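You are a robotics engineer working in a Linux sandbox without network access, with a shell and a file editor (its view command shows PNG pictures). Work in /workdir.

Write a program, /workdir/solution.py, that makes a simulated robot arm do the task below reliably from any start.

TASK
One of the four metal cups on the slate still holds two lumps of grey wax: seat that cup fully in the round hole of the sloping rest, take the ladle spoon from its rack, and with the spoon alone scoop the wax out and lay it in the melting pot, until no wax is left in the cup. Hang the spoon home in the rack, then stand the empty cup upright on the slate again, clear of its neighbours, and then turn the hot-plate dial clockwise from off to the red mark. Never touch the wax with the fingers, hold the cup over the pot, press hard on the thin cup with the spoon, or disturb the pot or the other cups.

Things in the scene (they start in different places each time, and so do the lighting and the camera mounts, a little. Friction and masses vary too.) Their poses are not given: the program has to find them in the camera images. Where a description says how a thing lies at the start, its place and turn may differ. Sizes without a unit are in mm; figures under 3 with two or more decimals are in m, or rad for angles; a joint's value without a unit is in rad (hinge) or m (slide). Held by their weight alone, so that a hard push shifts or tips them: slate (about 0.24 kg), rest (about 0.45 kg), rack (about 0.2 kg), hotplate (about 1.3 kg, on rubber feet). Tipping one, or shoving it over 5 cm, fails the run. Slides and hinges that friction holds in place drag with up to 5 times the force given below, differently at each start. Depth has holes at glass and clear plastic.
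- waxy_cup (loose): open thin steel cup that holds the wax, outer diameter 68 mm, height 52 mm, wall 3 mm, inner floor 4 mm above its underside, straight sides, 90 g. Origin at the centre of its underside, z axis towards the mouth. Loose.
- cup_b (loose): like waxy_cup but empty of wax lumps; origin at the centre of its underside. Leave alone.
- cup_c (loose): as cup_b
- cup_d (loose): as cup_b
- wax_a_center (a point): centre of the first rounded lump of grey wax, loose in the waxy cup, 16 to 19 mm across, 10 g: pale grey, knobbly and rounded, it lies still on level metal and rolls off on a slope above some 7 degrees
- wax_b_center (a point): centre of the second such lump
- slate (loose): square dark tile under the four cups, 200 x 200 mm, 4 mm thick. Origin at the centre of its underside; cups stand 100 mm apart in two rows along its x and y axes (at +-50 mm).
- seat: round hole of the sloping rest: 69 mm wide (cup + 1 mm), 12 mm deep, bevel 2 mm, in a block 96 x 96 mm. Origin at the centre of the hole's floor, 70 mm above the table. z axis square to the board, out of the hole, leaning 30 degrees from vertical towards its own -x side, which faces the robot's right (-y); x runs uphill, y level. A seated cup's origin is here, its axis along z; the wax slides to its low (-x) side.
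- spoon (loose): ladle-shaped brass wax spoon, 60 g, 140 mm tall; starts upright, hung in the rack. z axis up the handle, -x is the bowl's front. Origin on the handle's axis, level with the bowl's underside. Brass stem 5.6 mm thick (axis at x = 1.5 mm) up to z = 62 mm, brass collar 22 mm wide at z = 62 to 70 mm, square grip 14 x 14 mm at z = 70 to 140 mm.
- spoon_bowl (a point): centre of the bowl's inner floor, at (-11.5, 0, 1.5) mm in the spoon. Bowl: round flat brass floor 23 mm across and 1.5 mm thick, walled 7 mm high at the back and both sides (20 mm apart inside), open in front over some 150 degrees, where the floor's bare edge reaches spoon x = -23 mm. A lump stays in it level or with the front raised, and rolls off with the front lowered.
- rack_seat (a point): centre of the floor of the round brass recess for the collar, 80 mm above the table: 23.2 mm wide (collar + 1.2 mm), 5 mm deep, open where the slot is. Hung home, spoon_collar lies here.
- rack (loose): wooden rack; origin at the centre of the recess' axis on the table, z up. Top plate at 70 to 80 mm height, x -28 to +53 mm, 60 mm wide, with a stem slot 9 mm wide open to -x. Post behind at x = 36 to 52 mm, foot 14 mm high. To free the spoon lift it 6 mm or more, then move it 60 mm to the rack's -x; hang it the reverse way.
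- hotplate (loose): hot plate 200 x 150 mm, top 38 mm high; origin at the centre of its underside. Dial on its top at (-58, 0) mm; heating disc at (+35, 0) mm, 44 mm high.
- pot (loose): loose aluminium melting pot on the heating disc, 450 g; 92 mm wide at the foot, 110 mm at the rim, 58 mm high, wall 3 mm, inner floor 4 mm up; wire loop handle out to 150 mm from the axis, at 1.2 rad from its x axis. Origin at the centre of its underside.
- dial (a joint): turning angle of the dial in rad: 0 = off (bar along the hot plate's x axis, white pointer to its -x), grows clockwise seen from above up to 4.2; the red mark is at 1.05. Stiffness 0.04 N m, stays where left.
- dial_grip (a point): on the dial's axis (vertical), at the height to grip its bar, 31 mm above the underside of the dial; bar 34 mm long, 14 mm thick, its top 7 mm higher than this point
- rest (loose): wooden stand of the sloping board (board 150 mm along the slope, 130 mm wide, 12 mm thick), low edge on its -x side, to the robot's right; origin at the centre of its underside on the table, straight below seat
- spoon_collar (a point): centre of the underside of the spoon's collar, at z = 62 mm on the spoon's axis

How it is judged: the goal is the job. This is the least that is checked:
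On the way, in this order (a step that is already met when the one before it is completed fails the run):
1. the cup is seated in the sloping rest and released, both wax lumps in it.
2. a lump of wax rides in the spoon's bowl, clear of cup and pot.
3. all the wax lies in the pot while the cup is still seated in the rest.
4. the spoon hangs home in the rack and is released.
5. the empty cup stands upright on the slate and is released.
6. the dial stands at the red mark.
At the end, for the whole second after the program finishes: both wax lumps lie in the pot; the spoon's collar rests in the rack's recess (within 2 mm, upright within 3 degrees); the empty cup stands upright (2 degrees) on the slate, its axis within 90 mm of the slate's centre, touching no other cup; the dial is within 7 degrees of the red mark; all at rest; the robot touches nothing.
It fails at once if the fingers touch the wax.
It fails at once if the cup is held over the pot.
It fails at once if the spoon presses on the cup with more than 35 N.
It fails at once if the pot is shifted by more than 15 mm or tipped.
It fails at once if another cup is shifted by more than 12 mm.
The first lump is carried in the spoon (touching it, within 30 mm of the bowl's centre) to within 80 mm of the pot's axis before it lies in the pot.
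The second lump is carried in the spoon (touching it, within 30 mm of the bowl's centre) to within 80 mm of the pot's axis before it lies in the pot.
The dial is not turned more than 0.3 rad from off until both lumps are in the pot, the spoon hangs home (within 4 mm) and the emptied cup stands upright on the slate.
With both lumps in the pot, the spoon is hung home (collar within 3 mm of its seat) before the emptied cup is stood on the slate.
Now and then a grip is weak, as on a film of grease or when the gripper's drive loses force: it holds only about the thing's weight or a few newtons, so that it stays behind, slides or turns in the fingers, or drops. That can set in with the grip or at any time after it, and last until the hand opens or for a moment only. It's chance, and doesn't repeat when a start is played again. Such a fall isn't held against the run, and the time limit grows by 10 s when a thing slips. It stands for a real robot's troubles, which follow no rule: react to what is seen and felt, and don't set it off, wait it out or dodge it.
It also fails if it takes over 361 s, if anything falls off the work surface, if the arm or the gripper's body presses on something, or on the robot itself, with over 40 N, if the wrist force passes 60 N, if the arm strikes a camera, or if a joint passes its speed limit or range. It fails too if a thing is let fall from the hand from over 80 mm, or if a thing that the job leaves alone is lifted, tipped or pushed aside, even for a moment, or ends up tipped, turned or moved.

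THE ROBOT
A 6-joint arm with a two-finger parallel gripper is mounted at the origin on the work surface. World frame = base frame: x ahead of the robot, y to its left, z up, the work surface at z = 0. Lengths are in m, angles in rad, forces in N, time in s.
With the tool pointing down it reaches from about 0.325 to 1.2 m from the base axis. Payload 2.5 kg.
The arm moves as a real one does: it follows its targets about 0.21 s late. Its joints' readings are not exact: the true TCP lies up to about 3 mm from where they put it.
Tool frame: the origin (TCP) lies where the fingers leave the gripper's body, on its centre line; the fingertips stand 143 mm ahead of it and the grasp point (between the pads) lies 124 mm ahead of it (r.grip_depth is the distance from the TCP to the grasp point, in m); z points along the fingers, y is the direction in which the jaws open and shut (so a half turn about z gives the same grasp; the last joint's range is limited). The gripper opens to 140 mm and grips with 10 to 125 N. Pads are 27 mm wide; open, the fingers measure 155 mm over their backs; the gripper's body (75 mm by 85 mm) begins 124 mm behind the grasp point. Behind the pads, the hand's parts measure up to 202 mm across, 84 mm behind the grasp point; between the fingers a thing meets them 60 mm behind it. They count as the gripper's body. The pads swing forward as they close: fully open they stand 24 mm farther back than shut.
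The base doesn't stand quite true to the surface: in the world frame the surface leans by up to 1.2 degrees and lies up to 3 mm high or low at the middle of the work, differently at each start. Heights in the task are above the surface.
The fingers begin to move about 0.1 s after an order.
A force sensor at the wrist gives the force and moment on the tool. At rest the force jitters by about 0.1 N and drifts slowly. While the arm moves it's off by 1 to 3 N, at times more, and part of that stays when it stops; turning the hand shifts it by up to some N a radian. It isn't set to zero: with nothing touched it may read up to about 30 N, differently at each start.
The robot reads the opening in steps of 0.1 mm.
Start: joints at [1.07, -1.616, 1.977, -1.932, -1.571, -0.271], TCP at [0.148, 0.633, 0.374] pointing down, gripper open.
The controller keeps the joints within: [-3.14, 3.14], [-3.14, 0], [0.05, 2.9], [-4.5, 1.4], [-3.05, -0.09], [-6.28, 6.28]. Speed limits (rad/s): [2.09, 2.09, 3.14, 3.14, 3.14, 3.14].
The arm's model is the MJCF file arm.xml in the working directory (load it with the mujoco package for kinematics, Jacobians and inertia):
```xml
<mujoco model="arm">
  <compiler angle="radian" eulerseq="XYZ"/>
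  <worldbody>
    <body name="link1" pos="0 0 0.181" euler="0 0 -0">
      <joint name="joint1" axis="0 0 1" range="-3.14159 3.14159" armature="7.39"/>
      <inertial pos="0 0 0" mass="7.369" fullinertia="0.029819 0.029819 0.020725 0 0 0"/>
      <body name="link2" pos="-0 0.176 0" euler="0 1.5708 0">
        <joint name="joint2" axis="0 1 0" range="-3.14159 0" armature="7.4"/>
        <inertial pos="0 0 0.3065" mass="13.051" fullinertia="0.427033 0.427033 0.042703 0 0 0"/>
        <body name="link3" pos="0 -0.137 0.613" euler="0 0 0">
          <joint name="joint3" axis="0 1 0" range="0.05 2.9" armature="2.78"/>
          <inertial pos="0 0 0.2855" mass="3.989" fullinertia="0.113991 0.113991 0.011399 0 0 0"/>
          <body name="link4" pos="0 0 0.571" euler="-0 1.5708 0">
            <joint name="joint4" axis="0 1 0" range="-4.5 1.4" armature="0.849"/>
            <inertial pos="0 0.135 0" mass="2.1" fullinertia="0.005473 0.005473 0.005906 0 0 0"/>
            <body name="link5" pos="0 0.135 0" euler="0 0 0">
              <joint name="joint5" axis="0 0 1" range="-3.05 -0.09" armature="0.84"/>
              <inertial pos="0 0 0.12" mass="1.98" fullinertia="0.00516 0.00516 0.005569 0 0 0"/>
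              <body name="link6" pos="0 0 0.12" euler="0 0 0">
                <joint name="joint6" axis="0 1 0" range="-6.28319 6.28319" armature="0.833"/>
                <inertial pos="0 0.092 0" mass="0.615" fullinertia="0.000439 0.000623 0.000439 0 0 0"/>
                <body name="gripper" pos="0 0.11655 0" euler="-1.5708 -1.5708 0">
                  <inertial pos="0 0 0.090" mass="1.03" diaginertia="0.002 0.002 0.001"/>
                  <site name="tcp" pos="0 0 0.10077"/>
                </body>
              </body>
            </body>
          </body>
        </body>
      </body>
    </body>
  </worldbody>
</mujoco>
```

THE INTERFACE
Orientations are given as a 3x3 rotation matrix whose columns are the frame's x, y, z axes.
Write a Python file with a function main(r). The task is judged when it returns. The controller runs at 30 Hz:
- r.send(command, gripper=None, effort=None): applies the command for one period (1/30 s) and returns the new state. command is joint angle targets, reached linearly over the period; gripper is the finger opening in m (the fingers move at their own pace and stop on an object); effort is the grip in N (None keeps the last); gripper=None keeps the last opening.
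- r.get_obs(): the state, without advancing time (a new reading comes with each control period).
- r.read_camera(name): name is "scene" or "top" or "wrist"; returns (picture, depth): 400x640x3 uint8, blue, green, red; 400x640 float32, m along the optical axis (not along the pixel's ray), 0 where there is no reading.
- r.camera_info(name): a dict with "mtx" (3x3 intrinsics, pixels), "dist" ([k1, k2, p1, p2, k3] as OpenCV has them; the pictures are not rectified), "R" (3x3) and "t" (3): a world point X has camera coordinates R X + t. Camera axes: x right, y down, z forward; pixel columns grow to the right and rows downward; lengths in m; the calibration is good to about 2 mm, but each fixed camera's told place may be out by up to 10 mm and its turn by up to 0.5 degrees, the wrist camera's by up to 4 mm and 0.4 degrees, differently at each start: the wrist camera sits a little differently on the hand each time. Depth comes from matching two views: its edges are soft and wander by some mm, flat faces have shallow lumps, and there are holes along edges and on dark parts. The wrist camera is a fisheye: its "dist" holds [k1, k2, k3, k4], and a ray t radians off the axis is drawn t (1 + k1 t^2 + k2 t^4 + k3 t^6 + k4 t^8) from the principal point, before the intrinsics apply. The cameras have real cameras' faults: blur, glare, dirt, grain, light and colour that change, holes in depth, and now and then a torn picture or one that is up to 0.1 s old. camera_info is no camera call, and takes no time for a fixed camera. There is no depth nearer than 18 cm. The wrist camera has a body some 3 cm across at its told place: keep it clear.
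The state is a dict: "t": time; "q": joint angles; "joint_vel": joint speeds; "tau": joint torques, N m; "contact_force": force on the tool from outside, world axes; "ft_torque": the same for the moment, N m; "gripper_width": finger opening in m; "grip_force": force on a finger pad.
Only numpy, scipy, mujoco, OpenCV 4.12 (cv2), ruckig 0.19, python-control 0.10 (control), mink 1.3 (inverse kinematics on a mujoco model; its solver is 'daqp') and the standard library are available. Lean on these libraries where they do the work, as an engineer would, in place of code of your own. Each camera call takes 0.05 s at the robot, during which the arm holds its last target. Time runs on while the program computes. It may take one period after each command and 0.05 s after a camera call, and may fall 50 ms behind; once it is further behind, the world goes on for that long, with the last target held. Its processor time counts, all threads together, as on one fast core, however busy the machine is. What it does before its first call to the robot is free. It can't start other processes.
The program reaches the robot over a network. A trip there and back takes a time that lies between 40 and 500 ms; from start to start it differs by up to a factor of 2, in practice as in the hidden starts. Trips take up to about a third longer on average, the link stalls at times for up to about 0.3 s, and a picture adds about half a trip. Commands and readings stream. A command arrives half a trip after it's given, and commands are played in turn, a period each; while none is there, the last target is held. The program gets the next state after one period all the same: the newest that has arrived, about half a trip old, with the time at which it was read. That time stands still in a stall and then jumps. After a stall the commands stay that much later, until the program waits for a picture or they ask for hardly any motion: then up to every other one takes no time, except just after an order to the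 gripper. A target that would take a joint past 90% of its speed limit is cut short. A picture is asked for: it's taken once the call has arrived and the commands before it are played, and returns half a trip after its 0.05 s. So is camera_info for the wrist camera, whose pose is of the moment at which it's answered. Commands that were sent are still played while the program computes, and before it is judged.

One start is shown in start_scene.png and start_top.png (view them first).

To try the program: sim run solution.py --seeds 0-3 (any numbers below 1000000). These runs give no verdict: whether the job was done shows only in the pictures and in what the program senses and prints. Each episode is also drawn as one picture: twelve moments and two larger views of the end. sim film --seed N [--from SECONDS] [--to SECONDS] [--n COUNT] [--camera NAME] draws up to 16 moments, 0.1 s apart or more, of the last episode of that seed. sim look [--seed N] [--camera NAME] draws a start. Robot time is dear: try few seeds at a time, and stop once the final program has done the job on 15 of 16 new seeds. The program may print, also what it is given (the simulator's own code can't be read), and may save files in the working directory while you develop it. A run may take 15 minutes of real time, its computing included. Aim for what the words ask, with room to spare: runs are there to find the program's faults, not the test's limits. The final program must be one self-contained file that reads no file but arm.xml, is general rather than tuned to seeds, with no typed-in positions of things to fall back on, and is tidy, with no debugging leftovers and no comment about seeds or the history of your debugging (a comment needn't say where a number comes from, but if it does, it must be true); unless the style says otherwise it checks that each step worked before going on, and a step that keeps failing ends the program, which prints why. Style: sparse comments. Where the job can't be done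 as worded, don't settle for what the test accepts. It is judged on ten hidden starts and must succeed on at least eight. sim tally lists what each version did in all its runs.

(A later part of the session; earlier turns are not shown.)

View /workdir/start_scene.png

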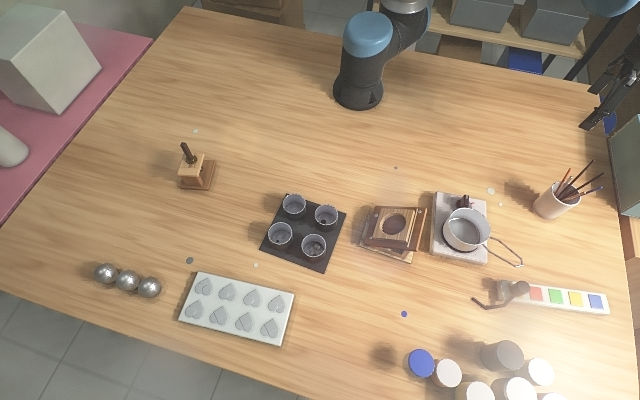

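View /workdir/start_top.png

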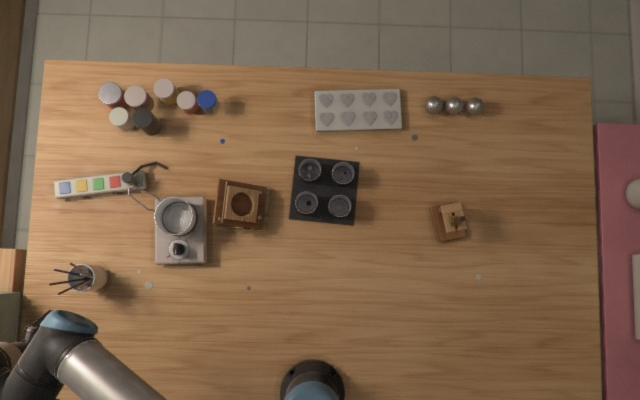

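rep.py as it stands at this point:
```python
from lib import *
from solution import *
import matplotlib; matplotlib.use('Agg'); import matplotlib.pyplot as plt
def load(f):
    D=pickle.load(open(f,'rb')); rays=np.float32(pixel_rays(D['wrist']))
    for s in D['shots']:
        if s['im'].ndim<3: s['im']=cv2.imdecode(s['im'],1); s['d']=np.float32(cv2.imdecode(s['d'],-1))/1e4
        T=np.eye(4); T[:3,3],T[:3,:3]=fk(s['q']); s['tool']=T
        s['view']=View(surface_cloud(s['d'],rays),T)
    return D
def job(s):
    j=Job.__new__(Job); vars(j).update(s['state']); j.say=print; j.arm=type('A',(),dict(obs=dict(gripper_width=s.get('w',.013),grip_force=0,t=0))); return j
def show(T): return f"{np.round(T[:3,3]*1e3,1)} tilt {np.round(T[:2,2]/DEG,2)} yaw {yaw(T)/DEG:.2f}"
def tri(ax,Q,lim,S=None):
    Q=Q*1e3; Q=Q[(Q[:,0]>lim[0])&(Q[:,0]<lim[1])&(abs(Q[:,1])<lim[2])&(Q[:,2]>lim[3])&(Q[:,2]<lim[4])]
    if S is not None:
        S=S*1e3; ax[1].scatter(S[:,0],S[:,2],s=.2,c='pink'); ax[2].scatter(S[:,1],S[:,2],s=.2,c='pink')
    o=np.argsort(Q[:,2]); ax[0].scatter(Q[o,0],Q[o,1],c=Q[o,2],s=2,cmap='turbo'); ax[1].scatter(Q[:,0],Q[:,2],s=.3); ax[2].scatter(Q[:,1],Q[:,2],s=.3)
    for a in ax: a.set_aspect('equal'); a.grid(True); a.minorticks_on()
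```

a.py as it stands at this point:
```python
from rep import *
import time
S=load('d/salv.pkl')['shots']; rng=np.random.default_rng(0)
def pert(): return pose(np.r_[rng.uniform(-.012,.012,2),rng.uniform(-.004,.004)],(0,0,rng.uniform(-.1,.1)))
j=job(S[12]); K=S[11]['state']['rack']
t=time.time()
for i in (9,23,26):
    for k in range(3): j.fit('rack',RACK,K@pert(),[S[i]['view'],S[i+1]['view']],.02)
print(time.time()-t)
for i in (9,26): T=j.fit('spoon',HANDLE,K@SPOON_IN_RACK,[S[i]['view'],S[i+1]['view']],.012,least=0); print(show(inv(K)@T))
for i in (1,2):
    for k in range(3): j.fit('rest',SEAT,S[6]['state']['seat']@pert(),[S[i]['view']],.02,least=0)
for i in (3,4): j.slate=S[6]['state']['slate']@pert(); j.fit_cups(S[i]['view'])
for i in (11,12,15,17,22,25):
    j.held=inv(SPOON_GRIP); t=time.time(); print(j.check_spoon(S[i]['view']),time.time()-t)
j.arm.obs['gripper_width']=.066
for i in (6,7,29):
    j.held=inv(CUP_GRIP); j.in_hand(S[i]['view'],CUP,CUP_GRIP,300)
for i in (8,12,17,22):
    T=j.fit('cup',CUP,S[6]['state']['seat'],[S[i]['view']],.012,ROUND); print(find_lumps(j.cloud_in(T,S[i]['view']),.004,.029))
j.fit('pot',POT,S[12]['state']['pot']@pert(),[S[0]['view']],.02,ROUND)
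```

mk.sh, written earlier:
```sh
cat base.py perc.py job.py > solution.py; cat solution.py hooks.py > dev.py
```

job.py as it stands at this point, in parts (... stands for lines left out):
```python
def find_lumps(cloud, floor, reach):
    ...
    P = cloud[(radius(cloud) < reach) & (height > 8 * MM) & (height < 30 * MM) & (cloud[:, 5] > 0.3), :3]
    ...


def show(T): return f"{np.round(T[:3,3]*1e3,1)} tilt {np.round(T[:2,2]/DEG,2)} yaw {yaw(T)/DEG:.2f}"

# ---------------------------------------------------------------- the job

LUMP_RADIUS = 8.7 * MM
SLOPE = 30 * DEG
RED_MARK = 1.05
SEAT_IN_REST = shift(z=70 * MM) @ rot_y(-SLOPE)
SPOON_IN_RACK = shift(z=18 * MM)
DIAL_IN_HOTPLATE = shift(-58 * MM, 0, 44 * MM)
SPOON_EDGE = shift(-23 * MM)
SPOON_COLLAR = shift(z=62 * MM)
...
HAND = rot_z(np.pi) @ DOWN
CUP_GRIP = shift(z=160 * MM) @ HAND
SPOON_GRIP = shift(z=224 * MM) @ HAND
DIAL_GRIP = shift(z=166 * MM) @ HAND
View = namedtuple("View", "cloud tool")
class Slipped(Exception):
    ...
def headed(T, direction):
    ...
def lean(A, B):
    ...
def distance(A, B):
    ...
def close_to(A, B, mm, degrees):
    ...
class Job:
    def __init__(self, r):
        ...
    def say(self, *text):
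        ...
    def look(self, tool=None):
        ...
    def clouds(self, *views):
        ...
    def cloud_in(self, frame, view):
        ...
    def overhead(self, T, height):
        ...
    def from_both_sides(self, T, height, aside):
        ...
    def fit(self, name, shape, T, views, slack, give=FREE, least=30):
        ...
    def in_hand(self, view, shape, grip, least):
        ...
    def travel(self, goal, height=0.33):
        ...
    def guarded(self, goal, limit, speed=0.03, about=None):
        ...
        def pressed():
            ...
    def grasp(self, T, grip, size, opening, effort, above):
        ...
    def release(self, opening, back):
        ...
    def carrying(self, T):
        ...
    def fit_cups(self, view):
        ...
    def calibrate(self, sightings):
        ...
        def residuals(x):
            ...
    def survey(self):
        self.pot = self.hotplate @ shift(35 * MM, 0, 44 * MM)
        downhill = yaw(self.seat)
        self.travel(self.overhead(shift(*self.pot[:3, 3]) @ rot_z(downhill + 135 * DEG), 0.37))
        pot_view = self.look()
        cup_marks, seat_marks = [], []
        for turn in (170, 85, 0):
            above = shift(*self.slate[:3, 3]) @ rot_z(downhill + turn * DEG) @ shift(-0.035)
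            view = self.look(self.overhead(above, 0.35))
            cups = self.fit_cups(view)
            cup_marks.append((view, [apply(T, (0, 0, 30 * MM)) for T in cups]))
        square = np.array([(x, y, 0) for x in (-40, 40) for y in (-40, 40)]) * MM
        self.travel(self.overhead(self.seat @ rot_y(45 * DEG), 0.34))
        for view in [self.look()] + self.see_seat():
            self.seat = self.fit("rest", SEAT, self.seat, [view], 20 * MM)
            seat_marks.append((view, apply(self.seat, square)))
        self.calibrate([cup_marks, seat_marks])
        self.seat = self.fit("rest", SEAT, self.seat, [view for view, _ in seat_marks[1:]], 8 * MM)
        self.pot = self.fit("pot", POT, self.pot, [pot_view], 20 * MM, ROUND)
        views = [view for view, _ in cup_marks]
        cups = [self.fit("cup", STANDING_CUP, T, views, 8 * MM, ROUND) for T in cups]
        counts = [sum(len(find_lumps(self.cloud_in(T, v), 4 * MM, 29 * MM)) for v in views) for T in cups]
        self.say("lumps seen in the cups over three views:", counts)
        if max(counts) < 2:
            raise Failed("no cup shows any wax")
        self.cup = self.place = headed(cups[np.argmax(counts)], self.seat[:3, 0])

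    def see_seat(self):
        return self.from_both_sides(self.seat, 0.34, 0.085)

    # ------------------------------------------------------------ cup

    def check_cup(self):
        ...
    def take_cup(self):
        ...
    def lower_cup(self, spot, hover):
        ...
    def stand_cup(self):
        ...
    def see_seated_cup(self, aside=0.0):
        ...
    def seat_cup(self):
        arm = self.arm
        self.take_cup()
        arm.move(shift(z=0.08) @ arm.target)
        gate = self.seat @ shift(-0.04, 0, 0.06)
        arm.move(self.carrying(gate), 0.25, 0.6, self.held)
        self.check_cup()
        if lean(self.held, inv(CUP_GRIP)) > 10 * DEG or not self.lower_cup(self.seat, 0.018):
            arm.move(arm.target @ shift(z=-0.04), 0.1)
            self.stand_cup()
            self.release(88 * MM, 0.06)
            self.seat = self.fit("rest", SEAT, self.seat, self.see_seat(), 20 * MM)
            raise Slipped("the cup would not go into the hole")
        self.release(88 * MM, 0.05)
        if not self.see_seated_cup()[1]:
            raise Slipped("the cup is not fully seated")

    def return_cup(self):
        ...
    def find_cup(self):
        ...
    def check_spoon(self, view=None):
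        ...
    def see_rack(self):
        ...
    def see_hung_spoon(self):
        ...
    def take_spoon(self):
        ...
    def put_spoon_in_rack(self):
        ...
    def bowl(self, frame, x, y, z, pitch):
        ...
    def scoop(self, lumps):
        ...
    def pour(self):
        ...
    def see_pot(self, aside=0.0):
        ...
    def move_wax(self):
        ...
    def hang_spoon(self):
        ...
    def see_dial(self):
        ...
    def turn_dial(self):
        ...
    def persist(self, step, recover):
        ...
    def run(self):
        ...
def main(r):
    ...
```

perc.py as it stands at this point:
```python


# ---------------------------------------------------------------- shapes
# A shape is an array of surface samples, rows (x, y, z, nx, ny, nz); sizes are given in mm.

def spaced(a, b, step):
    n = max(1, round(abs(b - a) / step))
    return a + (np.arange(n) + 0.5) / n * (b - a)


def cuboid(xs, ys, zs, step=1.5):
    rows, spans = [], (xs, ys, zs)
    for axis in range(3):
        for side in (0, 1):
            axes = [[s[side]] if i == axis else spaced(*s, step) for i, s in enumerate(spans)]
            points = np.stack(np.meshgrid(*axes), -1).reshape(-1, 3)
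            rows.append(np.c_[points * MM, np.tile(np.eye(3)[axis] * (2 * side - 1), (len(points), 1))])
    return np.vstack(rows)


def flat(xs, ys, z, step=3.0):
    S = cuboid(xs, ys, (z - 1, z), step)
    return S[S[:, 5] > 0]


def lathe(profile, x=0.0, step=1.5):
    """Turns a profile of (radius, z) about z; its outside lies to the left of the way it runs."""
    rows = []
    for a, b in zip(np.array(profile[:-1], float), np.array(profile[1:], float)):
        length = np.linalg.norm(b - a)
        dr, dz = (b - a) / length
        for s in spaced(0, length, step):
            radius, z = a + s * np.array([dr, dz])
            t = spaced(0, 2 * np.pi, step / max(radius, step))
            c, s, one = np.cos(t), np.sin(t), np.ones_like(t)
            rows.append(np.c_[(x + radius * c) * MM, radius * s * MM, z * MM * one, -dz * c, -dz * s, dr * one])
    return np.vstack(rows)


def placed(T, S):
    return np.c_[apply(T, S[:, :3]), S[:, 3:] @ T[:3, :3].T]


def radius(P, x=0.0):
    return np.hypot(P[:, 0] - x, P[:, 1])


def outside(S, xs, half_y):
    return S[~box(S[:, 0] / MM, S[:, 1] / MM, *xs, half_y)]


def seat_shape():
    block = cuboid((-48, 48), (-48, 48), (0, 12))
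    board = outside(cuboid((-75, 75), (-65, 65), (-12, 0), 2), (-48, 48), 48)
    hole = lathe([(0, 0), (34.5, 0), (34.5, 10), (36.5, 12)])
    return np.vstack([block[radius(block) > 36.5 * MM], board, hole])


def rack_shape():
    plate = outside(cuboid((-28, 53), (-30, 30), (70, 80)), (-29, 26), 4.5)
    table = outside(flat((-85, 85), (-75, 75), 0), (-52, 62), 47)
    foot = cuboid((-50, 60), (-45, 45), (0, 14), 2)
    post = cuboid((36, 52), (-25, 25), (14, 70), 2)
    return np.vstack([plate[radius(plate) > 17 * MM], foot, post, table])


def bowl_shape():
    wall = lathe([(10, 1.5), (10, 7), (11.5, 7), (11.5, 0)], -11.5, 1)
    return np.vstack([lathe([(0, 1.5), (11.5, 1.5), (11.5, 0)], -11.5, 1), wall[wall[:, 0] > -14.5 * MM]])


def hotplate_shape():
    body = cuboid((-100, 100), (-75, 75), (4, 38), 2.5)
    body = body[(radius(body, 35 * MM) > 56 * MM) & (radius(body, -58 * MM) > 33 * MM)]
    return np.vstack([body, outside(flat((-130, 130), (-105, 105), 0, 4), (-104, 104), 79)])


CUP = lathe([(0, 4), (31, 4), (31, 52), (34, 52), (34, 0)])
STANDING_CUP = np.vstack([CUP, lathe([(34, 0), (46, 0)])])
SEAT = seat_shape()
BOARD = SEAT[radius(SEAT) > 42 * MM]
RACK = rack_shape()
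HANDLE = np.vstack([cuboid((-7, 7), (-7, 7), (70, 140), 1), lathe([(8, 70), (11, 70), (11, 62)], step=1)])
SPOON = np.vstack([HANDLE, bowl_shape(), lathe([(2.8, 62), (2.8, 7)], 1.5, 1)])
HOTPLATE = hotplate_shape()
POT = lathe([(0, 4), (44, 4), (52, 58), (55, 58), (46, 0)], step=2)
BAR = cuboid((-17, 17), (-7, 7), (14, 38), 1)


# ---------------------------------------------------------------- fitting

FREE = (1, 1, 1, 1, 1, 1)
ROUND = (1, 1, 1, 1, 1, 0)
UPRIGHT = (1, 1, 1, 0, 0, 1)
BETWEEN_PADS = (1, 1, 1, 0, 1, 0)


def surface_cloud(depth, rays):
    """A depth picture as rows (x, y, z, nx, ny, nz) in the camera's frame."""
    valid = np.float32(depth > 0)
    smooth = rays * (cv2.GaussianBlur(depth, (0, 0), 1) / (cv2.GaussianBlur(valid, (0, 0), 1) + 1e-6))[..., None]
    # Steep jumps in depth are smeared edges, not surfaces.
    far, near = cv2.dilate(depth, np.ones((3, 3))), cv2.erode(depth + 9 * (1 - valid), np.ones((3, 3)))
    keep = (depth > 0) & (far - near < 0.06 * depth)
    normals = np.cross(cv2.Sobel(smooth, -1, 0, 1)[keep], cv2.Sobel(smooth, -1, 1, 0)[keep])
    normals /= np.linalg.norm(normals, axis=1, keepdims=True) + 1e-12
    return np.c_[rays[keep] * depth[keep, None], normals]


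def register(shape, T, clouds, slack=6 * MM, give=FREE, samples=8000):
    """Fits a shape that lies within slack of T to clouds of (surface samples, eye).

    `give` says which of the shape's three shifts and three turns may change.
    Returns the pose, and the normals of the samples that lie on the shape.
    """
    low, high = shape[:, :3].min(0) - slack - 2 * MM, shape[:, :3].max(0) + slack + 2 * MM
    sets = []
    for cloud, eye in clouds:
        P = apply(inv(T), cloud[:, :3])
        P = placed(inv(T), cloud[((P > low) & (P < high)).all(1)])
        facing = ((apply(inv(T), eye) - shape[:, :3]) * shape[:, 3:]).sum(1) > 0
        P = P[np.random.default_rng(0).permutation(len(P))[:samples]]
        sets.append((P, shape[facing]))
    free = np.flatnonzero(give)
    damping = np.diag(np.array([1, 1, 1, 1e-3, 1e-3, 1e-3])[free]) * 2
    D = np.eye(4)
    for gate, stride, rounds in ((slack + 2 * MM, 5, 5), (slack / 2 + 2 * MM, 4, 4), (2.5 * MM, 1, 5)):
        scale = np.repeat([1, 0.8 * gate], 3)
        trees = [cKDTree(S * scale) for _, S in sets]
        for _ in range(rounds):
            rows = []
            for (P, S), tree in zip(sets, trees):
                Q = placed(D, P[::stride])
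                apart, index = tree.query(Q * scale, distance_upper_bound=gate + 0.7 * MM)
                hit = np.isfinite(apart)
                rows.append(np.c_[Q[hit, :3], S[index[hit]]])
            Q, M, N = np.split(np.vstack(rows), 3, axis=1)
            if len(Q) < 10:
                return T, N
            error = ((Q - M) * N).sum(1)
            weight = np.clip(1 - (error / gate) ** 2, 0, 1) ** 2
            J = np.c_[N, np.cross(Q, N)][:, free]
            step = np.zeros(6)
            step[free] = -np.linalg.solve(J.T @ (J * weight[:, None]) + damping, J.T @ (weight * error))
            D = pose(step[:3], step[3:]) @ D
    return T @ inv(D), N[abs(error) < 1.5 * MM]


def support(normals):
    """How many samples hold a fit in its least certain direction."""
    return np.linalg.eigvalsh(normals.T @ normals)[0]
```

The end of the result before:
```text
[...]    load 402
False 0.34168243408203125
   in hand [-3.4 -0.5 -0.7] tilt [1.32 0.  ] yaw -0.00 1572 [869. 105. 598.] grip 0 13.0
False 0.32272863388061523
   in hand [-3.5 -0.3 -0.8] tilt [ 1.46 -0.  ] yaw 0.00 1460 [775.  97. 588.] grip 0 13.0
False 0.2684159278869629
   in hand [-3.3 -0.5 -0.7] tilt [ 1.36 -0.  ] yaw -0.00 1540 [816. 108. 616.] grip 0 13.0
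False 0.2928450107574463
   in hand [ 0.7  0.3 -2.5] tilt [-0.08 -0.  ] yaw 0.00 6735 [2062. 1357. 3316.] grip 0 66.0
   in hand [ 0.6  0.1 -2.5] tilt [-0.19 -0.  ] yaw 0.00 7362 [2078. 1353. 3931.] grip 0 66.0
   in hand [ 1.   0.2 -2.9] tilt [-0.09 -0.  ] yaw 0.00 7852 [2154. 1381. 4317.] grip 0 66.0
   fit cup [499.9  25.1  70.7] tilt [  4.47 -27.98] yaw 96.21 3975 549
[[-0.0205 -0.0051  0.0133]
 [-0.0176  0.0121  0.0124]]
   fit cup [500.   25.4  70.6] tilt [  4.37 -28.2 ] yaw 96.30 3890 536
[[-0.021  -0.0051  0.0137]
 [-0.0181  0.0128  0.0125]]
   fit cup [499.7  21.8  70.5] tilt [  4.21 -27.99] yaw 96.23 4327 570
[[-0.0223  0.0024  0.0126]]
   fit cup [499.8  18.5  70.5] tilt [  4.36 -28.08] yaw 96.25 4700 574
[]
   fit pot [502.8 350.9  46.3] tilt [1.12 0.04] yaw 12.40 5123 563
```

```bash
cd /workdir; python - <<'E'
s=open('job.py').read()
s=s.replace("""        square = np.array([(x, y, 0) for x in (-40, 40) for y in (-40, 40)]) * MM
""","")
s=s.replace("""            self.seat = self.fit("rest", SEAT, self.seat, [view], 20 * MM)
            seat_marks.append((view, apply(self.seat, square)))""","""            self.fit_seat([view], 20 * MM)
            seat_marks.append((view, apply(self.seat, [(0, 0, z * MM) for z in (-30, 10, 50)])))""")
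s=s.replace("""self.seat = self.fit("rest", SEAT, self.seat, [view for view, _ in seat_marks[1:]], 8 * MM)""","self.fit_seat([view for view, _ in seat_marks[1:]], 8 * MM)")
s=s.replace("""self.seat = self.fit("rest", SEAT, self.seat, self.see_seat(), 20 * MM)""","self.fit_seat(self.see_seat(), 20 * MM)")
s=s.replace("""    def see_seat(self):""","""    def fit_seat(self, views, slack):
        self.seat = headed(self.fit("rest", SEAT, self.seat, views, slack), UP)

    def see_seat(self):""")
s=s.replace("SLOPE = 30","UP = np.array([0.0, 0.0, 1.0])\nSLOPE = 30")
open('job.py','w').write(s)
E
sed -i 's/BETWEEN_PADS = (1, 1, 1/BETWEEN_PADS = (1, 0, 1/' perc.py; sh mk.sh; time sim run dev.py --seeds 2-5 > o1.txt; grep -v "fit cup\|fit group" o1.txt | cut -c1-170 | head -150; grep "^seed\|peaks\|trouble\|Stopped\|done\|REC" o1.txt
```

```text
seed 2: ran (192.24 s, 7.14 s of it while the program computed)
  peaks (forces smoothed over 0.04 s; joint_speed as a share of its limit): {'wrist_N': 15.43, 'joint_speed': 0.46}
  printed:
    slate [ 0.166  0.483 -0.032  0.   ] 0.3947884
    rest [0.066 0.682 0.157 1.44 ] 0.17466268
    rack [ 0.083  0.598 -0.362  0.   ] 0.26140666
    hotplate [0.086 0.473 0.282 0.131] 0.32437485
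    [ 24.3 s]    fit rest [688.4 145.7  73.9] tilt [ -3.02 -29.05] yaw 84.89 7623 183
    [ 24.3 s]    fit rest [687.3 145.7  73.9] tilt [ -2.77 -28.96] yaw 84.61 7077 164
    [ 24.3 s]    fit rest [686.9 146.   73.3] tilt [ -2.7  -28.94] yaw 85.12 7199 173
    [ 24.3 s] calib [-0.62 -3.2  -0.71 -0.17 -0.09  0.01] [ 75.06   8.5  -80.54] rms 0.4620781158493006 1.3471939502960524
    [ 24.3 s]    fit rest [687.9 143.7  72.5] tilt [ -2.9  -29.08] yaw 84.90 14249 346
    [ 24.3 s]    fit pot [516.1 274.9  48.6] tilt [-0.26 -0.26] yaw 7.50 5043 538
    [ 24.3 s] lumps seen in the cups over three views: [0, 0, 0, 6]
    [ 32.5 s]    guarded take_cup 666 False peak 6.2 [ 0.1  0.2 -5.7] 0.0
    [ 33.0 s]    in hand [0.9 0.  0.1] tilt [-0.33 -0.  ] yaw 0.00 6812 [2223. 1262. 3327.] grip 30.6 66.0
    [ 36.1 s]    in hand [0.7 0.  0.1] tilt [-0.26  0.  ] yaw 0.00 7381 [2195. 1286. 3900.] grip 30.6 66.0
    [ 38.4 s]    in hand [0.8 0.  0.1] tilt [-0.38  0.  ] yaw -0.00 6376 [1959. 1132. 3285.] grip 30.6 66.0
    [ 44.5 s]    fit rest [687.9 143.7  72.5] tilt [ -2.86 -29.07] yaw 84.31 5452 0
    [ 44.5 s] seated True [-0.7  0.8 -0. ] tilt [ 0.5  -0.41] yaw -0.07 [[-20.2, -9.3, 12.2], [-19.5, 8.6, 12.4]]
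    [ 49.6 s]    fit rack [ 605.7 -368.    -3.4] tilt [-0.24 -0.53] yaw -2.35 12269 317
    [ 49.6 s]    fit spoon [ 605.4 -367.3   14.3] tilt [-0.11 -0.87] yaw 1.69 1981 426
    [ 49.6 s] spoon [-0.   0.5 -0.3] tilt [ 0.15 -0.34] yaw 4.04
    [ 56.7 s]    guarded take_spoon 768 False peak 2.7 [ 0.2  0.  -2.2] 0.0
    [ 57.1 s]    in hand [ 0.4 -0.  -0.2] tilt [-0.3  0. ] yaw -0.00 818 [738.   9.  71.] grip 58.2 13.1
    [ 63.3 s]    fit rest [687.1 143.1  72.1] tilt [ -2.84 -29.1 ] yaw 84.31 5407 0
    [ 63.3 s] seated True [-0.2 -0.1 -0. ] tilt [ 0.56 -0.35] yaw 0.01 [[-20.3, -9.5, 12.4], [-19.4, 9.1, 12.1]]
    [ 63.3 s]    in hand [ 0.4 -0.   0.1] tilt [-0.29  0.  ] yaw -0.00 1496 [818.  76. 602.] grip 58.2 13.1
    [ 65.2 s]    in hand [ 0.3 -0.   0.1] tilt [-0.23  0.  ] yaw -0.00 1500 [802.  83. 615.] grip 58.2 13.1
    [ 79.1 s]    in hand [ 0.6 -0.   0.2] tilt [-0.35  0.  ] yaw 0.00 968 [730.  41. 197.] grip 58.4 13.1
    [ 79.1 s]    load 375
    [ 83.3 s]    in hand [ 0.5 -0.   0. ] tilt [-0.31  0.  ] yaw -0.00 981 [757.  35. 189.] grip 58.4 13.1
    [ 83.3 s]    load 389
    [ 92.1 s]    fit pot [517.3 277.2  48.9] tilt [-0.55 -0.71] yaw 84.18 4698 439
    [ 92.1 s] in pot [[-35.5, 5.8, 12.9]]
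    [ 92.1 s]    in hand [ 0.3 -0.   0.1] tilt [-0.26  0.  ] yaw 0.00 1494 [814.  70. 610.] grip 58.4 13.1
    [ 94.8 s]    fit rest [687.2 142.9  72. ] tilt [ -2.81 -29.08] yaw 84.31 5335 0
    [ 94.8 s] seated True [ 0.  -0.1 -0. ] tilt [ 0.22 -0.13] yaw -0.02 [[-22.3, -1.8, 12.9]]
    [ 94.8 s]    in hand [0.4 0.  0.2] tilt [-0.32  0.  ] yaw 0.00 1396 [826.  71. 499.] grip 58.3 13.1
    [ 96.8 s]    in hand [-0.  -0.   0.1] tilt [-0.08  0.  ] yaw 0.00 1469 [819.  76. 574.] grip 58.3 13.1
    [110.2 s]    in hand [0.4 0.  0.2] tilt [-0.23  0.  ] yaw 0.00 973 [752.  31. 190.] grip 58.4 13.1
    [110.2 s]    load 370
    [114.4 s]    in hand [ 1.2 -0.   0.7] tilt [-0.67  0.  ] yaw 0.00 953 [749.  39. 165.] grip 58.4 13.1
    [114.4 s]    load 375
    [123.2 s]    fit pot [517.6 277.9  48.9] tilt [-0.59 -0.9 ] yaw 84.03 4628 478
    [123.2 s] in pot [[-31.1, -20.2, 13.1], [-38.7, 10.0, 13.0]]
    [123.2 s]    in hand [ 0.1  0.  -0. ] tilt [-0.12  0.  ] yaw 0.00 1518 [847.  78. 593.] grip 58.4 13.1
    [125.9 s]    fit rest [687.3 142.9  72.1] tilt [ -2.87 -29.09] yaw 84.31 5299 0
    [125.9 s] seated True [ 0.1 -0.1 -0.1] tilt [ 0.18 -0.22] yaw -0.01 []
    [125.9 s]    in hand [0.3 0.  0. ] tilt [-0.23  0.  ] yaw -0.00 1500 [822.  75. 603.] grip 58.3 13.1
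    [131.2 s]    fit rack [ 605.7 -368.2   -3.4] tilt [-0.24 -0.56] yaw -2.23 12048 302
    [131.2 s]    in hand [0.3 0.  0. ] tilt [-0.18  0.  ] yaw 0.00 1468 [802.  78. 588.] grip 58.4 13.1
    [135.9 s]    in hand [0.1 0.  0. ] tilt [-0.16  0.  ] yaw 0.00 1544 [831. 101. 612.] grip 58.3 13.1
    [146.6 s]    fit rack [ 606.1 -368.5   -3.4] tilt [-0.24 -0.53] yaw -2.16 12248 334
    [146.6 s]    fit spoon [ 605.9 -368.5   14.2] tilt [-0.46 -0.74] yaw 0.17 1980 422
    [146.6 s] spoon [-0.3  0.  -0.4] tilt [-0.2  -0.22] yaw 2.33
    [149.9 s]    fit rest [687.4 143.   72. ] tilt [ -2.85 -29.11] yaw 84.31 5320 0
    [149.9 s] seated True [ 0.1  0.1 -0.1] tilt [ 0.2  -0.28] yaw -0.03 []
    [156.3 s]    guarded take_cup 666 False peak 5.0 [ 0.4  1.6 -4.6] 0.0
    [156.7 s]    in hand [ 0.5  0.  -0.5] tilt [ 0.07 -0.  ] yaw -0.00 5887 [1778.  972. 3137.] grip 30.5 66.0
    [159.9 s]    in hand [ 0.6  0.  -0.6] tilt [-0.05 -0.  ] yaw -0.00 7872 [2194. 1277. 4401.] grip 30.5 66.0
    [162.6 s]    in hand [ 0.8  0.  -0.5] tilt [-0.15 -0.  ] yaw -0.00 7845 [2263. 1266. 4316.] grip 30.5 66.0
    [164.4 s]    guarded lower_cup 680 False peak 3.8 [-0.5 -0.2  3.8] 0.0
    [173.1 s]    fit hot plate [483.2 276.    4.6] tilt [-0.44 -0.89] yaw 4.41 11087 234
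    [173.1 s]    fit dial [424.7 270.2  48.2] tilt [-0.44 -0.89] yaw 5.25 1758 237
    [173.1 s] bar [-0.3 -0.6  0. ] tilt [0. 0.] yaw 0.84
    [182.6 s]    guarded turn_dial 876 False peak 11.6 [-4.3 -8.3  6.4] 0.0
    [190.2 s]    fit hot plate [483.8 275.8   4.6] tilt [-0.45 -0.9 ] yaw 4.51 11114 299
    [190.2 s]    fit dial [424.7 270.4  48.1] tilt [-0.45 -0.9 ] yaw -57.63 1404 289
    [190.2 s] bar [-0.9 -0.1  0.1] tilt [ 0. -0.] yaw -62.15
    [190.2 s] done
    REC d/run_8665.pkl
seed 3: ran (187.48 s, 7.12 s of it while the program computed)
  peaks (forces smoothed over 0.04 s; joint_speed as a share of its limit): {'wrist_N': 12.26, 'joint_speed': 0.46}
  printed:
    slate [ 0.132  0.582 -0.192  0.   ] 0.38459283
    rest [0.07  0.582 0.167 1.702] 0.18372187
    rack [ 0.128  0.522 -0.488  6.152] 0.27442867
    hotplate [0.102 0.488 0.408 0.393] 0.35963282
    [ 23.1 s]    fit rest [587.1 163.   73.9] tilt [  0.18 -28.87] yaw 94.05 7552 178
    [ 23.1 s]    fit rest [585.6 161.5  71.3] tilt [  0.21 -28.71] yaw 93.86 7190 187
    [ 23.1 s]    fit rest [585.1 161.8  71.5] tilt [  0.36 -28.7 ] yaw 95.63 7117 155
    [ 23.1 s] calib [-0.65 -0.49  1.74 -0.05  0.16  0.28] [ 71.88   8.47 -78.71] rms 0.525561780658163 1.4750333332822834
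    [ 23.1 s]    fit rest [584.8 162.6  69.9] tilt [  0.42 -28.7 ] yaw 93.76 14142 315
    [ 23.1 s]    fit pot [519.5 416.   45.6] tilt [-1.19 -0.01] yaw 22.51 5044 528
    [ 23.1 s] lumps seen in the cups over three views: [0, 0, 0, 6]
    [ 30.8 s]    guarded take_cup 666 False peak 5.6 [-0.2  0.  -5.4] 0.0
    [ 31.1 s]    in hand [ 0.6 -0.   0.3] tilt [-0.34  0.  ] yaw 0.00 6541 [1934. 1349. 3258.] grip 30.6 65.9
    [ 34.3 s]    in hand [ 0.6 -0.   0.3] tilt [-0.27 -0.  ] yaw -0.00 7303 [2009. 1304. 3990.] grip 30.6 65.9
    [ 36.4 s]    in hand [ 0.7 -0.   0.3] tilt [-0.41 -0.  ] yaw 0.00 6168 [1684. 1074. 3410.] grip 30.6 65.9
    [ 42.1 s]    fit rest [584.8 162.6  69.9] tilt [  0.49 -28.74] yaw 90.84 5516 0
    [ 42.1 s] seated True [-1.2  0.3 -0.1] tilt [ 0.3 -0.1] yaw 0.13 [[-20.7, 7.4, 13.2], [-18.4, -10.8, 12.8]]
    [ 47.1 s]    fit rack [ 520.9 -484.3   -3.2] tilt [-1.16 -0.02] yaw -9.38 12200 347
    [ 47.1 s]    fit spoon [ 520.3 -485.3   14.6] tilt [-1.25  0.4 ] yaw -2.84 2066 444
    [ 47.1 s] spoon [-0.2 -0.6 -0.2] tilt [-0.16  0.4 ] yaw 6.54
    [ 53.6 s]    guarded take_spoon 768 False peak 3.1 [ 0.8 -0.7 -2.8] 0.0
    [ 53.9 s]    in hand [ 0.4 -0.  -0.1] tilt [-0.07  0.  ] yaw 0.00 704 [638.   6.  60.] grip 58.2 13.1
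    [ 60.0 s]    fit rest [584.6 161.7  69.2] tilt [  0.53 -28.76] yaw 90.84 5403 0
    [ 60.0 s] seated True [ 0.1 -0.1 -0.1] tilt [ 0.28 -0.11] yaw 0.03 [[-18.0, -10.8, 12.6], [-20.8, 7.0, 13.2]]
    [ 60.0 s]    in hand [0.5 0.  0. ] tilt [-0.08  0.  ] yaw 0.00 1353 [686.  64. 603.] grip 58.2 13.1
    [ 61.7 s]    in hand [ 0.1  0.  -0. ] tilt [0.08 0.  ] yaw 0.00 1344 [682.  66. 596.] grip 58.2 13.1
    [ 67.7 s]    guarded scoop 808 True peak 9.4 [-4.1  3.1  8.7] 4.3
    [ 70.7 s]    guarded scoop 809 False peak 3.3 [-0.1  2.7  1.6] 0.0
    [ 73.0 s]    guarded scoop 810 True peak 8.4 [ 3.2 -2.5 -7.3] 165.3
    [ 78.2 s]    guarded scoop 811 False peak 2.5 [-0.4  0.1  0.1] 0.0
    [ 78.5 s]    in hand [1.3 0.  0. ] tilt [-0.48  0.  ] yaw 0.00 816 [591.  32. 193.] grip 58.5 13.1
    [ 78.5 s]    load 392
    [ 82.8 s]    in hand [1.2 0.  0.2] tilt [-0.5  0. ] yaw 0.00 818 [603.  28. 187.] grip 58.5 13.1
    [ 82.8 s]    load 394
    [ 91.3 s]    fit pot [520.7 419.3  46.1] tilt [-1.4  -0.69] yaw 90.16 4928 499
    [ 91.3 s] in pot [[-33.8, -13.6, 12.6]]
    [ 91.3 s]    in hand [ 1.1 -0.  -0. ] tilt [-0.41 -0.  ] yaw -0.00 1329 [644.  88. 597.] grip 58.6 13.1
    [ 94.1 s]    fit rest [584.7 159.4  73.3] tilt [  0.86 -28.68] yaw 90.83 4210 0
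    [ 94.1 s] seated True [-7.3 -7.7 -0.1] tilt [-0.07 -0.11] yaw 0.10 [[-21.6, -5.1, 12.9]]
    [ 94.1 s]    in hand [ 1. -0.  0.] tilt [-0.33 -0.  ] yaw -0.00 1299 [641.  70. 588.] grip 58.5 13.1
    [ 95.8 s]    in hand [ 1.1 -0.   0.1] tilt [-0.45 -0.  ] yaw 0.00 1288 [617.  72. 599.] grip 58.5 13.1
    [108.6 s]    in hand [1.7 0.  0.5] tilt [-0.7  0. ] yaw 0.00 826 [641.  29. 156.] grip 58.5 13.1
    [108.6 s]    load 379
    [113.0 s]    in hand [2.  0.  0.6] tilt [-0.88  0.  ] yaw 0.00 766 [587.  38. 141.] grip 58.5 13.1
    [113.0 s]    load 401
    [121.6 s]    fit pot [520.7 418.7  46. ] tilt [-1.49 -0.67] yaw 90.04 4802 510
    [121.6 s] in pot [[-33.5, 19.5, 13.5], [-35.7, -14.9, 12.9]]
    [121.6 s]    in hand [ 0.9  0.  -0. ] tilt [-0.29 -0.  ] yaw 0.00 1381 [692.  89. 600.] grip 58.6 13.1
    [124.3 s]    fit rest [592.4 153.3  69.6] tilt [  0.91 -28.75] yaw 90.83 5303 0
    [124.3 s] seated True [-0.   0.2 -0.1] tilt [ 0.01 -0.25] yaw 0.03 []
    [124.3 s]    in hand [1. 0. 0.] tilt [-0.27 -0.  ] yaw 0.00 1311 [634.  77. 600.] grip 58.5 13.1
    [129.3 s]    fit rack [ 520.9 -484.7   -3.2] tilt [-1.15 -0.05] yaw -9.51 12184 301
    [129.3 s]    in hand [1.1 0.  0. ] tilt [-0.38 -0.  ] yaw 0.00 1330 [665.  65. 600.] grip 58.6 13.1
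    [133.9 s]    in hand [ 0.9  0.  -0.1] tilt [-0.26  0.  ] yaw 0.00 1390 [697.  94. 599.] grip 58.6 13.1
    [143.8 s]    fit rack [ 521.  -484.7   -3.2] tilt [-1.16 -0.02] yaw -9.45 12370 325
    [143.8 s]    fit spoon [ 521.5 -486.1   14.7] tilt [-1.56  0.34] yaw -7.50 2072 452
    [143.8 s] spoon [ 0.5 -0.9 -0.1] tilt [-0.45  0.29] yaw 1.95
    [147.2 s]    fit rest [592.3 153.3  69.5] tilt [  0.91 -28.76] yaw 90.83 5393 0
    [147.2 s] seated True [-0.1 -0.3 -0.1] tilt [ 0.22 -0.2 ] yaw 0.05 []
    [153.5 s]    guarded take_cup 666 False peak 8.1 [ 2.4  1.9 -7. ] 0.0
    [153.8 s]    in hand [ 1.  -0.  -0.4] tilt [-0.22  0.  ] yaw 0.00 5824 [1540.  947. 3337.] grip 30.5 65.9
    [157.1 s]    in hand [ 0.9  0.  -0.4] tilt [-0.15 -0.  ] yaw 0.00 7877 [2020. 1262. 4595.] grip 30.5 65.9
    [159.5 s]    in hand [ 1.1  0.  -0.4] tilt [-0.25  0.  ] yaw 0.00 7829 [1944. 1307. 4578.] grip 30.5 65.9
    [161.1 s]    guarded lower_cup 680 False peak 6.2 [-1.4  0.1  6.1] 0.0
    [170.1 s]    fit hot plate [489.6 405.7   1.1] tilt [-1.33 -0.49] yaw 22.05 10844 290
    [170.1 s]    fit dial [434.5 383.   43.6] tilt [-1.33 -0.49] yaw 21.95 1661 249
    [170.1 s] bar [-0.6 -0.4 -0. ] tilt [-0.  0.] yaw -0.10
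    [178.3 s]    guarded turn_dial 876 False peak 6.3 [-1.4 -4.8  3.6] 0.0
    [185.5 s]    fit hot plate [489.9 405.3   1.1] tilt [-1.37 -0.47] yaw 21.79 10824 271
    [185.5 s]    fit dial [434.7 382.4  43.7] tilt [-1.37 -0.47] yaw -38.77 1465 287
    [185.5 s] bar [-0.6 -0.9  0. ] tilt [-0.  0.] yaw -60.56
    [185.5 s] done
    REC d/run_8667.pkl
seed 4: ran (192.51 s, 7.11 s of it while the program computed)
  peaks (forces smoothed over 0.04 s; joint_speed as a share of its limit): {'wrist_N': 8.65, 'joint_speed': 0.46}
seed 2: ran (192.24 s, 7.14 s of it while the program computed)
  peaks (forces smoothed over 0.04 s; joint_speed as a share of its limit): {'wrist_N': 15.43, 'joint_speed': 0.46}
    [190.2 s] done
    REC d/run_8665.pkl
seed 3: ran (187.48 s, 7.12 s of it while the program computed)
  peaks (forces smoothed over 0.04 s; joint_speed as a share of its limit): {'wrist_N': 12.26, 'joint_speed': 0.46}
    [185.5 s] done
    REC d/run_8667.pkl
seed 4: ran (192.51 s, 7.11 s of it while the program computed)
  peaks (forces smoothed over 0.04 s; joint_speed as a share of its limit): {'wrist_N': 8.65, 'joint_speed': 0.46}
    [190.5 s] done
    REC d/run_8672.pkl
seed 5: ran (186.72 s, 7.05 s of it while the program computed)
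  peaks (forces smoothed over 0.04 s; joint_speed as a share of its limit): {'wrist_N': 7.95, 'joint_speed': 0.46}
    [184.7 s] done
    REC d/run_8673.pkl
seed 2 drawn, picture: /workdir/pics/film_9_2.png
seed 3 drawn, picture: /workdir/pics/film_9_3.png
seed 4 drawn, picture: /workdir/pics/film_9_4.png
seed 5 drawn, picture: /workdir/pics/film_9_5.png

real	3m34.536s
user	0m0.021s
sys	0m0.007s
```

```bash
cd /workdir; sed -n '/^seed 4: ran/,$p' o1.txt | grep "seed\|guarded\|seated\|calib\|spoon \[\|in pot\|bar\|rack" | cut -c1-150; sim film --seed 3 --from 64 --to 79 --n 16 --camera wrist
cat > a.py <<'E'
from rep import *
D=load('d/run_8667.pkl'); L=D['log']; S=D['shots']
s=[s for s in S if 61<s['t']<63][0]['state']; C=s['cup']@shift(z=.004); E=s['held']@SPOON_EDGE
t=[];P=[];F=[]
for q,k,o in L:
    if 62<o['t']<79:
        T=np.eye(4); T[:3,3],T[:3,:3]=fk(o['q']); X=inv(C)@T@E; t.append(o['t']); P.append([*X[:3,3]*1e3,np.arcsin(X[0,2])/DEG]); F.append(C[:3,:3].T@o['contact_force'])
fig,ax=plt.subplots(2,1,figsize=(16,10),sharex=True); ax[0].plot(t,P); ax[1].plot(t,np.array(F)-F[40]); ax[0].set_ylim(-35,50)
for a in ax: a.grid()
plt.savefig('v.png')
E
python a.py
```

View /workdir/v.png

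```text
seed 4: ran (192.51 s, 7.11 s of it while the program computed)
    rack [ 0.127  0.492 -0.462  6.021] 0.2582809
    [ 24.8 s] calib [-0.36  1.3  -2.54 -0.07  0.08  0.21] [ 71.06   8.76 -83.28] rms 0.4789937658546578 1.4206960771430275
    [ 33.0 s]    guarded take_cup 666 False peak 5.7 [ 0.1 -0.8 -5.1] 0.0
    [ 45.3 s] seated True [-0.4  0.2 -0.1] tilt [ 0.13 -0.26] yaw -0.03 [[-20.3, -5.3, 13.2], [-17.7, 12.5, 12.3]]
    [ 50.6 s]    fit rack [ 495.4 -460.5    6.3] tilt [0.59 0.42] yaw -12.87 12409 334
    [ 50.6 s]    fit spoon [ 496.1 -460.1   24.3] tilt [0.35 0.27] yaw -9.86 2071 412
    [ 50.6 s] spoon [0.2 0.1 0. ] tilt [-0.2 -0.2] yaw 3.01
    [ 57.5 s]    guarded take_spoon 768 False peak 2.8 [ 0.1 -0.5 -2.5] 0.0
    [ 64.2 s] seated True [-0.1 -0.1 -0.1] tilt [ 0.18 -0.21] yaw -0.03 [[-17.0, 12.4, 12.7], [-20.6, -4.9, 13.0]]
    [ 73.0 s]    guarded scoop 808 False peak 6.8 [ 0.3 -2.   5. ] 0.0
    [ 74.0 s]    guarded scoop 809 False peak 5.7 [ 0.1  1.9 -5.1] 0.0
    [ 89.7 s]    guarded pour 825 False peak 2.0 [-0.1 -0.5  0.8] 0.0
    [ 93.1 s] in pot [[-35.1, 7.0, 12.5]]
    [ 95.9 s] seated True [-2.4  2.6 -0.1] tilt [ 0.15 -0.41] yaw -0.10 [[-20.6, 3.7, 13.2]]
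    [124.2 s] in pot [[-37.5, 6.3, 12.9], [-16.0, 21.8, 12.6]]
    [127.0 s] seated True [ 0.4  0.1 -0. ] tilt [-0.06 -0.38] yaw -0.03 []
    [132.5 s]    fit rack [ 495.2 -460.7    6.3] tilt [0.59 0.42] yaw -12.66 12172 293
    [147.0 s]    fit rack [ 495.6 -461.4    6.3] tilt [0.59 0.45] yaw -12.33 12271 298
    [147.0 s]    fit spoon [ 495.2 -460.7   24.3] tilt [0.66 0.12] yaw -14.16 2047 418
    [147.0 s] spoon [-0.5  0.1  0. ] tilt [ 0.15 -0.31] yaw -1.83
    [150.5 s] seated True [ 0.1 -0.2  0. ] tilt [-0.03 -0.26] yaw -0.03 []
    [156.7 s]    guarded take_cup 666 False peak 6.1 [ 1.2  1.3 -5.2] 0.0
    [165.0 s]    guarded lower_cup 680 False peak 2.5 [-0.5  0.2  2.5] 0.0
    [174.4 s] bar [-1.4  0.1  0.2] tilt [-0.  0.] yaw 0.97
    [182.8 s]    guarded turn_dial 876 False peak 6.5 [-2.2 -5.4  2. ] 0.0
    [190.5 s] bar [-1.   0.2  0. ] tilt [-0.  0.] yaw -62.48
seed 5: ran (186.72 s, 7.05 s of it while the program computed)
    rack [ 0.076  0.512 -0.342  0.131] 0.24321422
    [ 23.8 s] calib [-1.15  2.62 -0.47 -0.18  0.02 -0.04] [ 69.32   7.97 -81.53] rms 0.4863631445216945 1.4833471036076986
    [ 31.5 s]    guarded take_cup 666 False peak 5.8 [ 0.2 -0.3 -5.4] 0.0
    [ 43.1 s] seated True [-0.8  0.7  0. ] tilt [ 0.05 -0.4 ] yaw -0.01 [[-18.5, 11.6, 12.5], [-20.5, -6.1, 12.5]]
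    [ 48.0 s]    fit rack [ 509.9 -334.2   -4.8] tilt [-0.05 -0.68] yaw 7.43 12253 321
    [ 48.0 s]    fit spoon [ 511.2 -334.1   12.9] tilt [-0.7  -0.75] yaw 5.57 1907 420
    [ 48.0 s] spoon [ 0.6  0.2 -0.3] tilt [-0.66  0.02] yaw -1.85
    [ 55.0 s]    guarded take_spoon 768 False peak 2.6 [ 0.5  0.2 -2. ] 0.0
    [ 61.2 s] seated True [ 0.3 -0.3 -0.1] tilt [-0.12 -0.15] yaw 0.03 [[-19.1, 11.5, 12.7], [-20.6, -5.2, 12.5]]
    [ 74.6 s]    guarded scoop 810 False peak 2.4 [0.  1.7 0.9] 0.0
    [ 86.0 s]    guarded pour 825 False peak 2.8 [-0.3 -1.5 -1. ] 0.0
    [ 89.5 s] in pot [[-32.8, 10.7, 12.5]]
    [ 92.2 s] seated True [-1.6  1.3 -0. ] tilt [ 0.18 -0.35] yaw -0.00 [[-21.0, 2.8, 12.4]]
    [105.4 s]    guarded scoop 810 False peak 2.5 [0.3 1.5 1.3] 0.0
    [116.8 s]    guarded pour 825 False peak 2.3 [-0.  -1.5 -0.8] 0.0
    [120.2 s] in pot [[-33.9, -17.7, 12.7], [-35.3, 11.5, 12.5]]
    [122.9 s] seated True [ 0.1  0.  -0. ] tilt [ 0.03 -0.22] yaw -0.05 []
    [127.9 s]    fit rack [ 509.9 -334.2   -4.8] tilt [-0.04 -0.71] yaw 7.50 12185 288
    [142.8 s]    fit rack [ 510.1 -334.4   -4.8] tilt [-0.04 -0.68] yaw 7.63 12178 343
    [142.8 s]    fit spoon [ 509.2 -334.    13. ] tilt [ 0.13 -1.1 ] yaw 8.06 1976 457
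    [142.8 s] spoon [-0.7  0.3 -0.2] tilt [ 0.12 -0.43] yaw 0.43
    [145.6 s] seated True [ 0.3 -0.  -0.1] tilt [ 0.05 -0.25] yaw -0.03 []
    [151.8 s]    guarded take_cup 666 False peak 5.7 [ 0.3  1.9 -4.8] 0.0
    [168.8 s] bar [-1.1 -0.7  0. ] tilt [ 0. -0.] yaw 0.19
    [177.2 s]    guarded turn_dial 876 False peak 3.9 [-1.8 -2.   2.2] 0.0
    [184.7 s] bar [-0.9 -0.7 -0.1] tilt [ 0. -0.] yaw -59.96
seed 2 drawn, picture: /workdir/pics/film_9_2.png
seed 3 drawn, picture: /workdir/pics/film_9_3.png
seed 4 drawn, picture: /workdir/pics/film_9_4.png
seed 5 drawn, picture: /workdir/pics/film_9_5.png
picture: /workdir/pics/part_0_3.png
```

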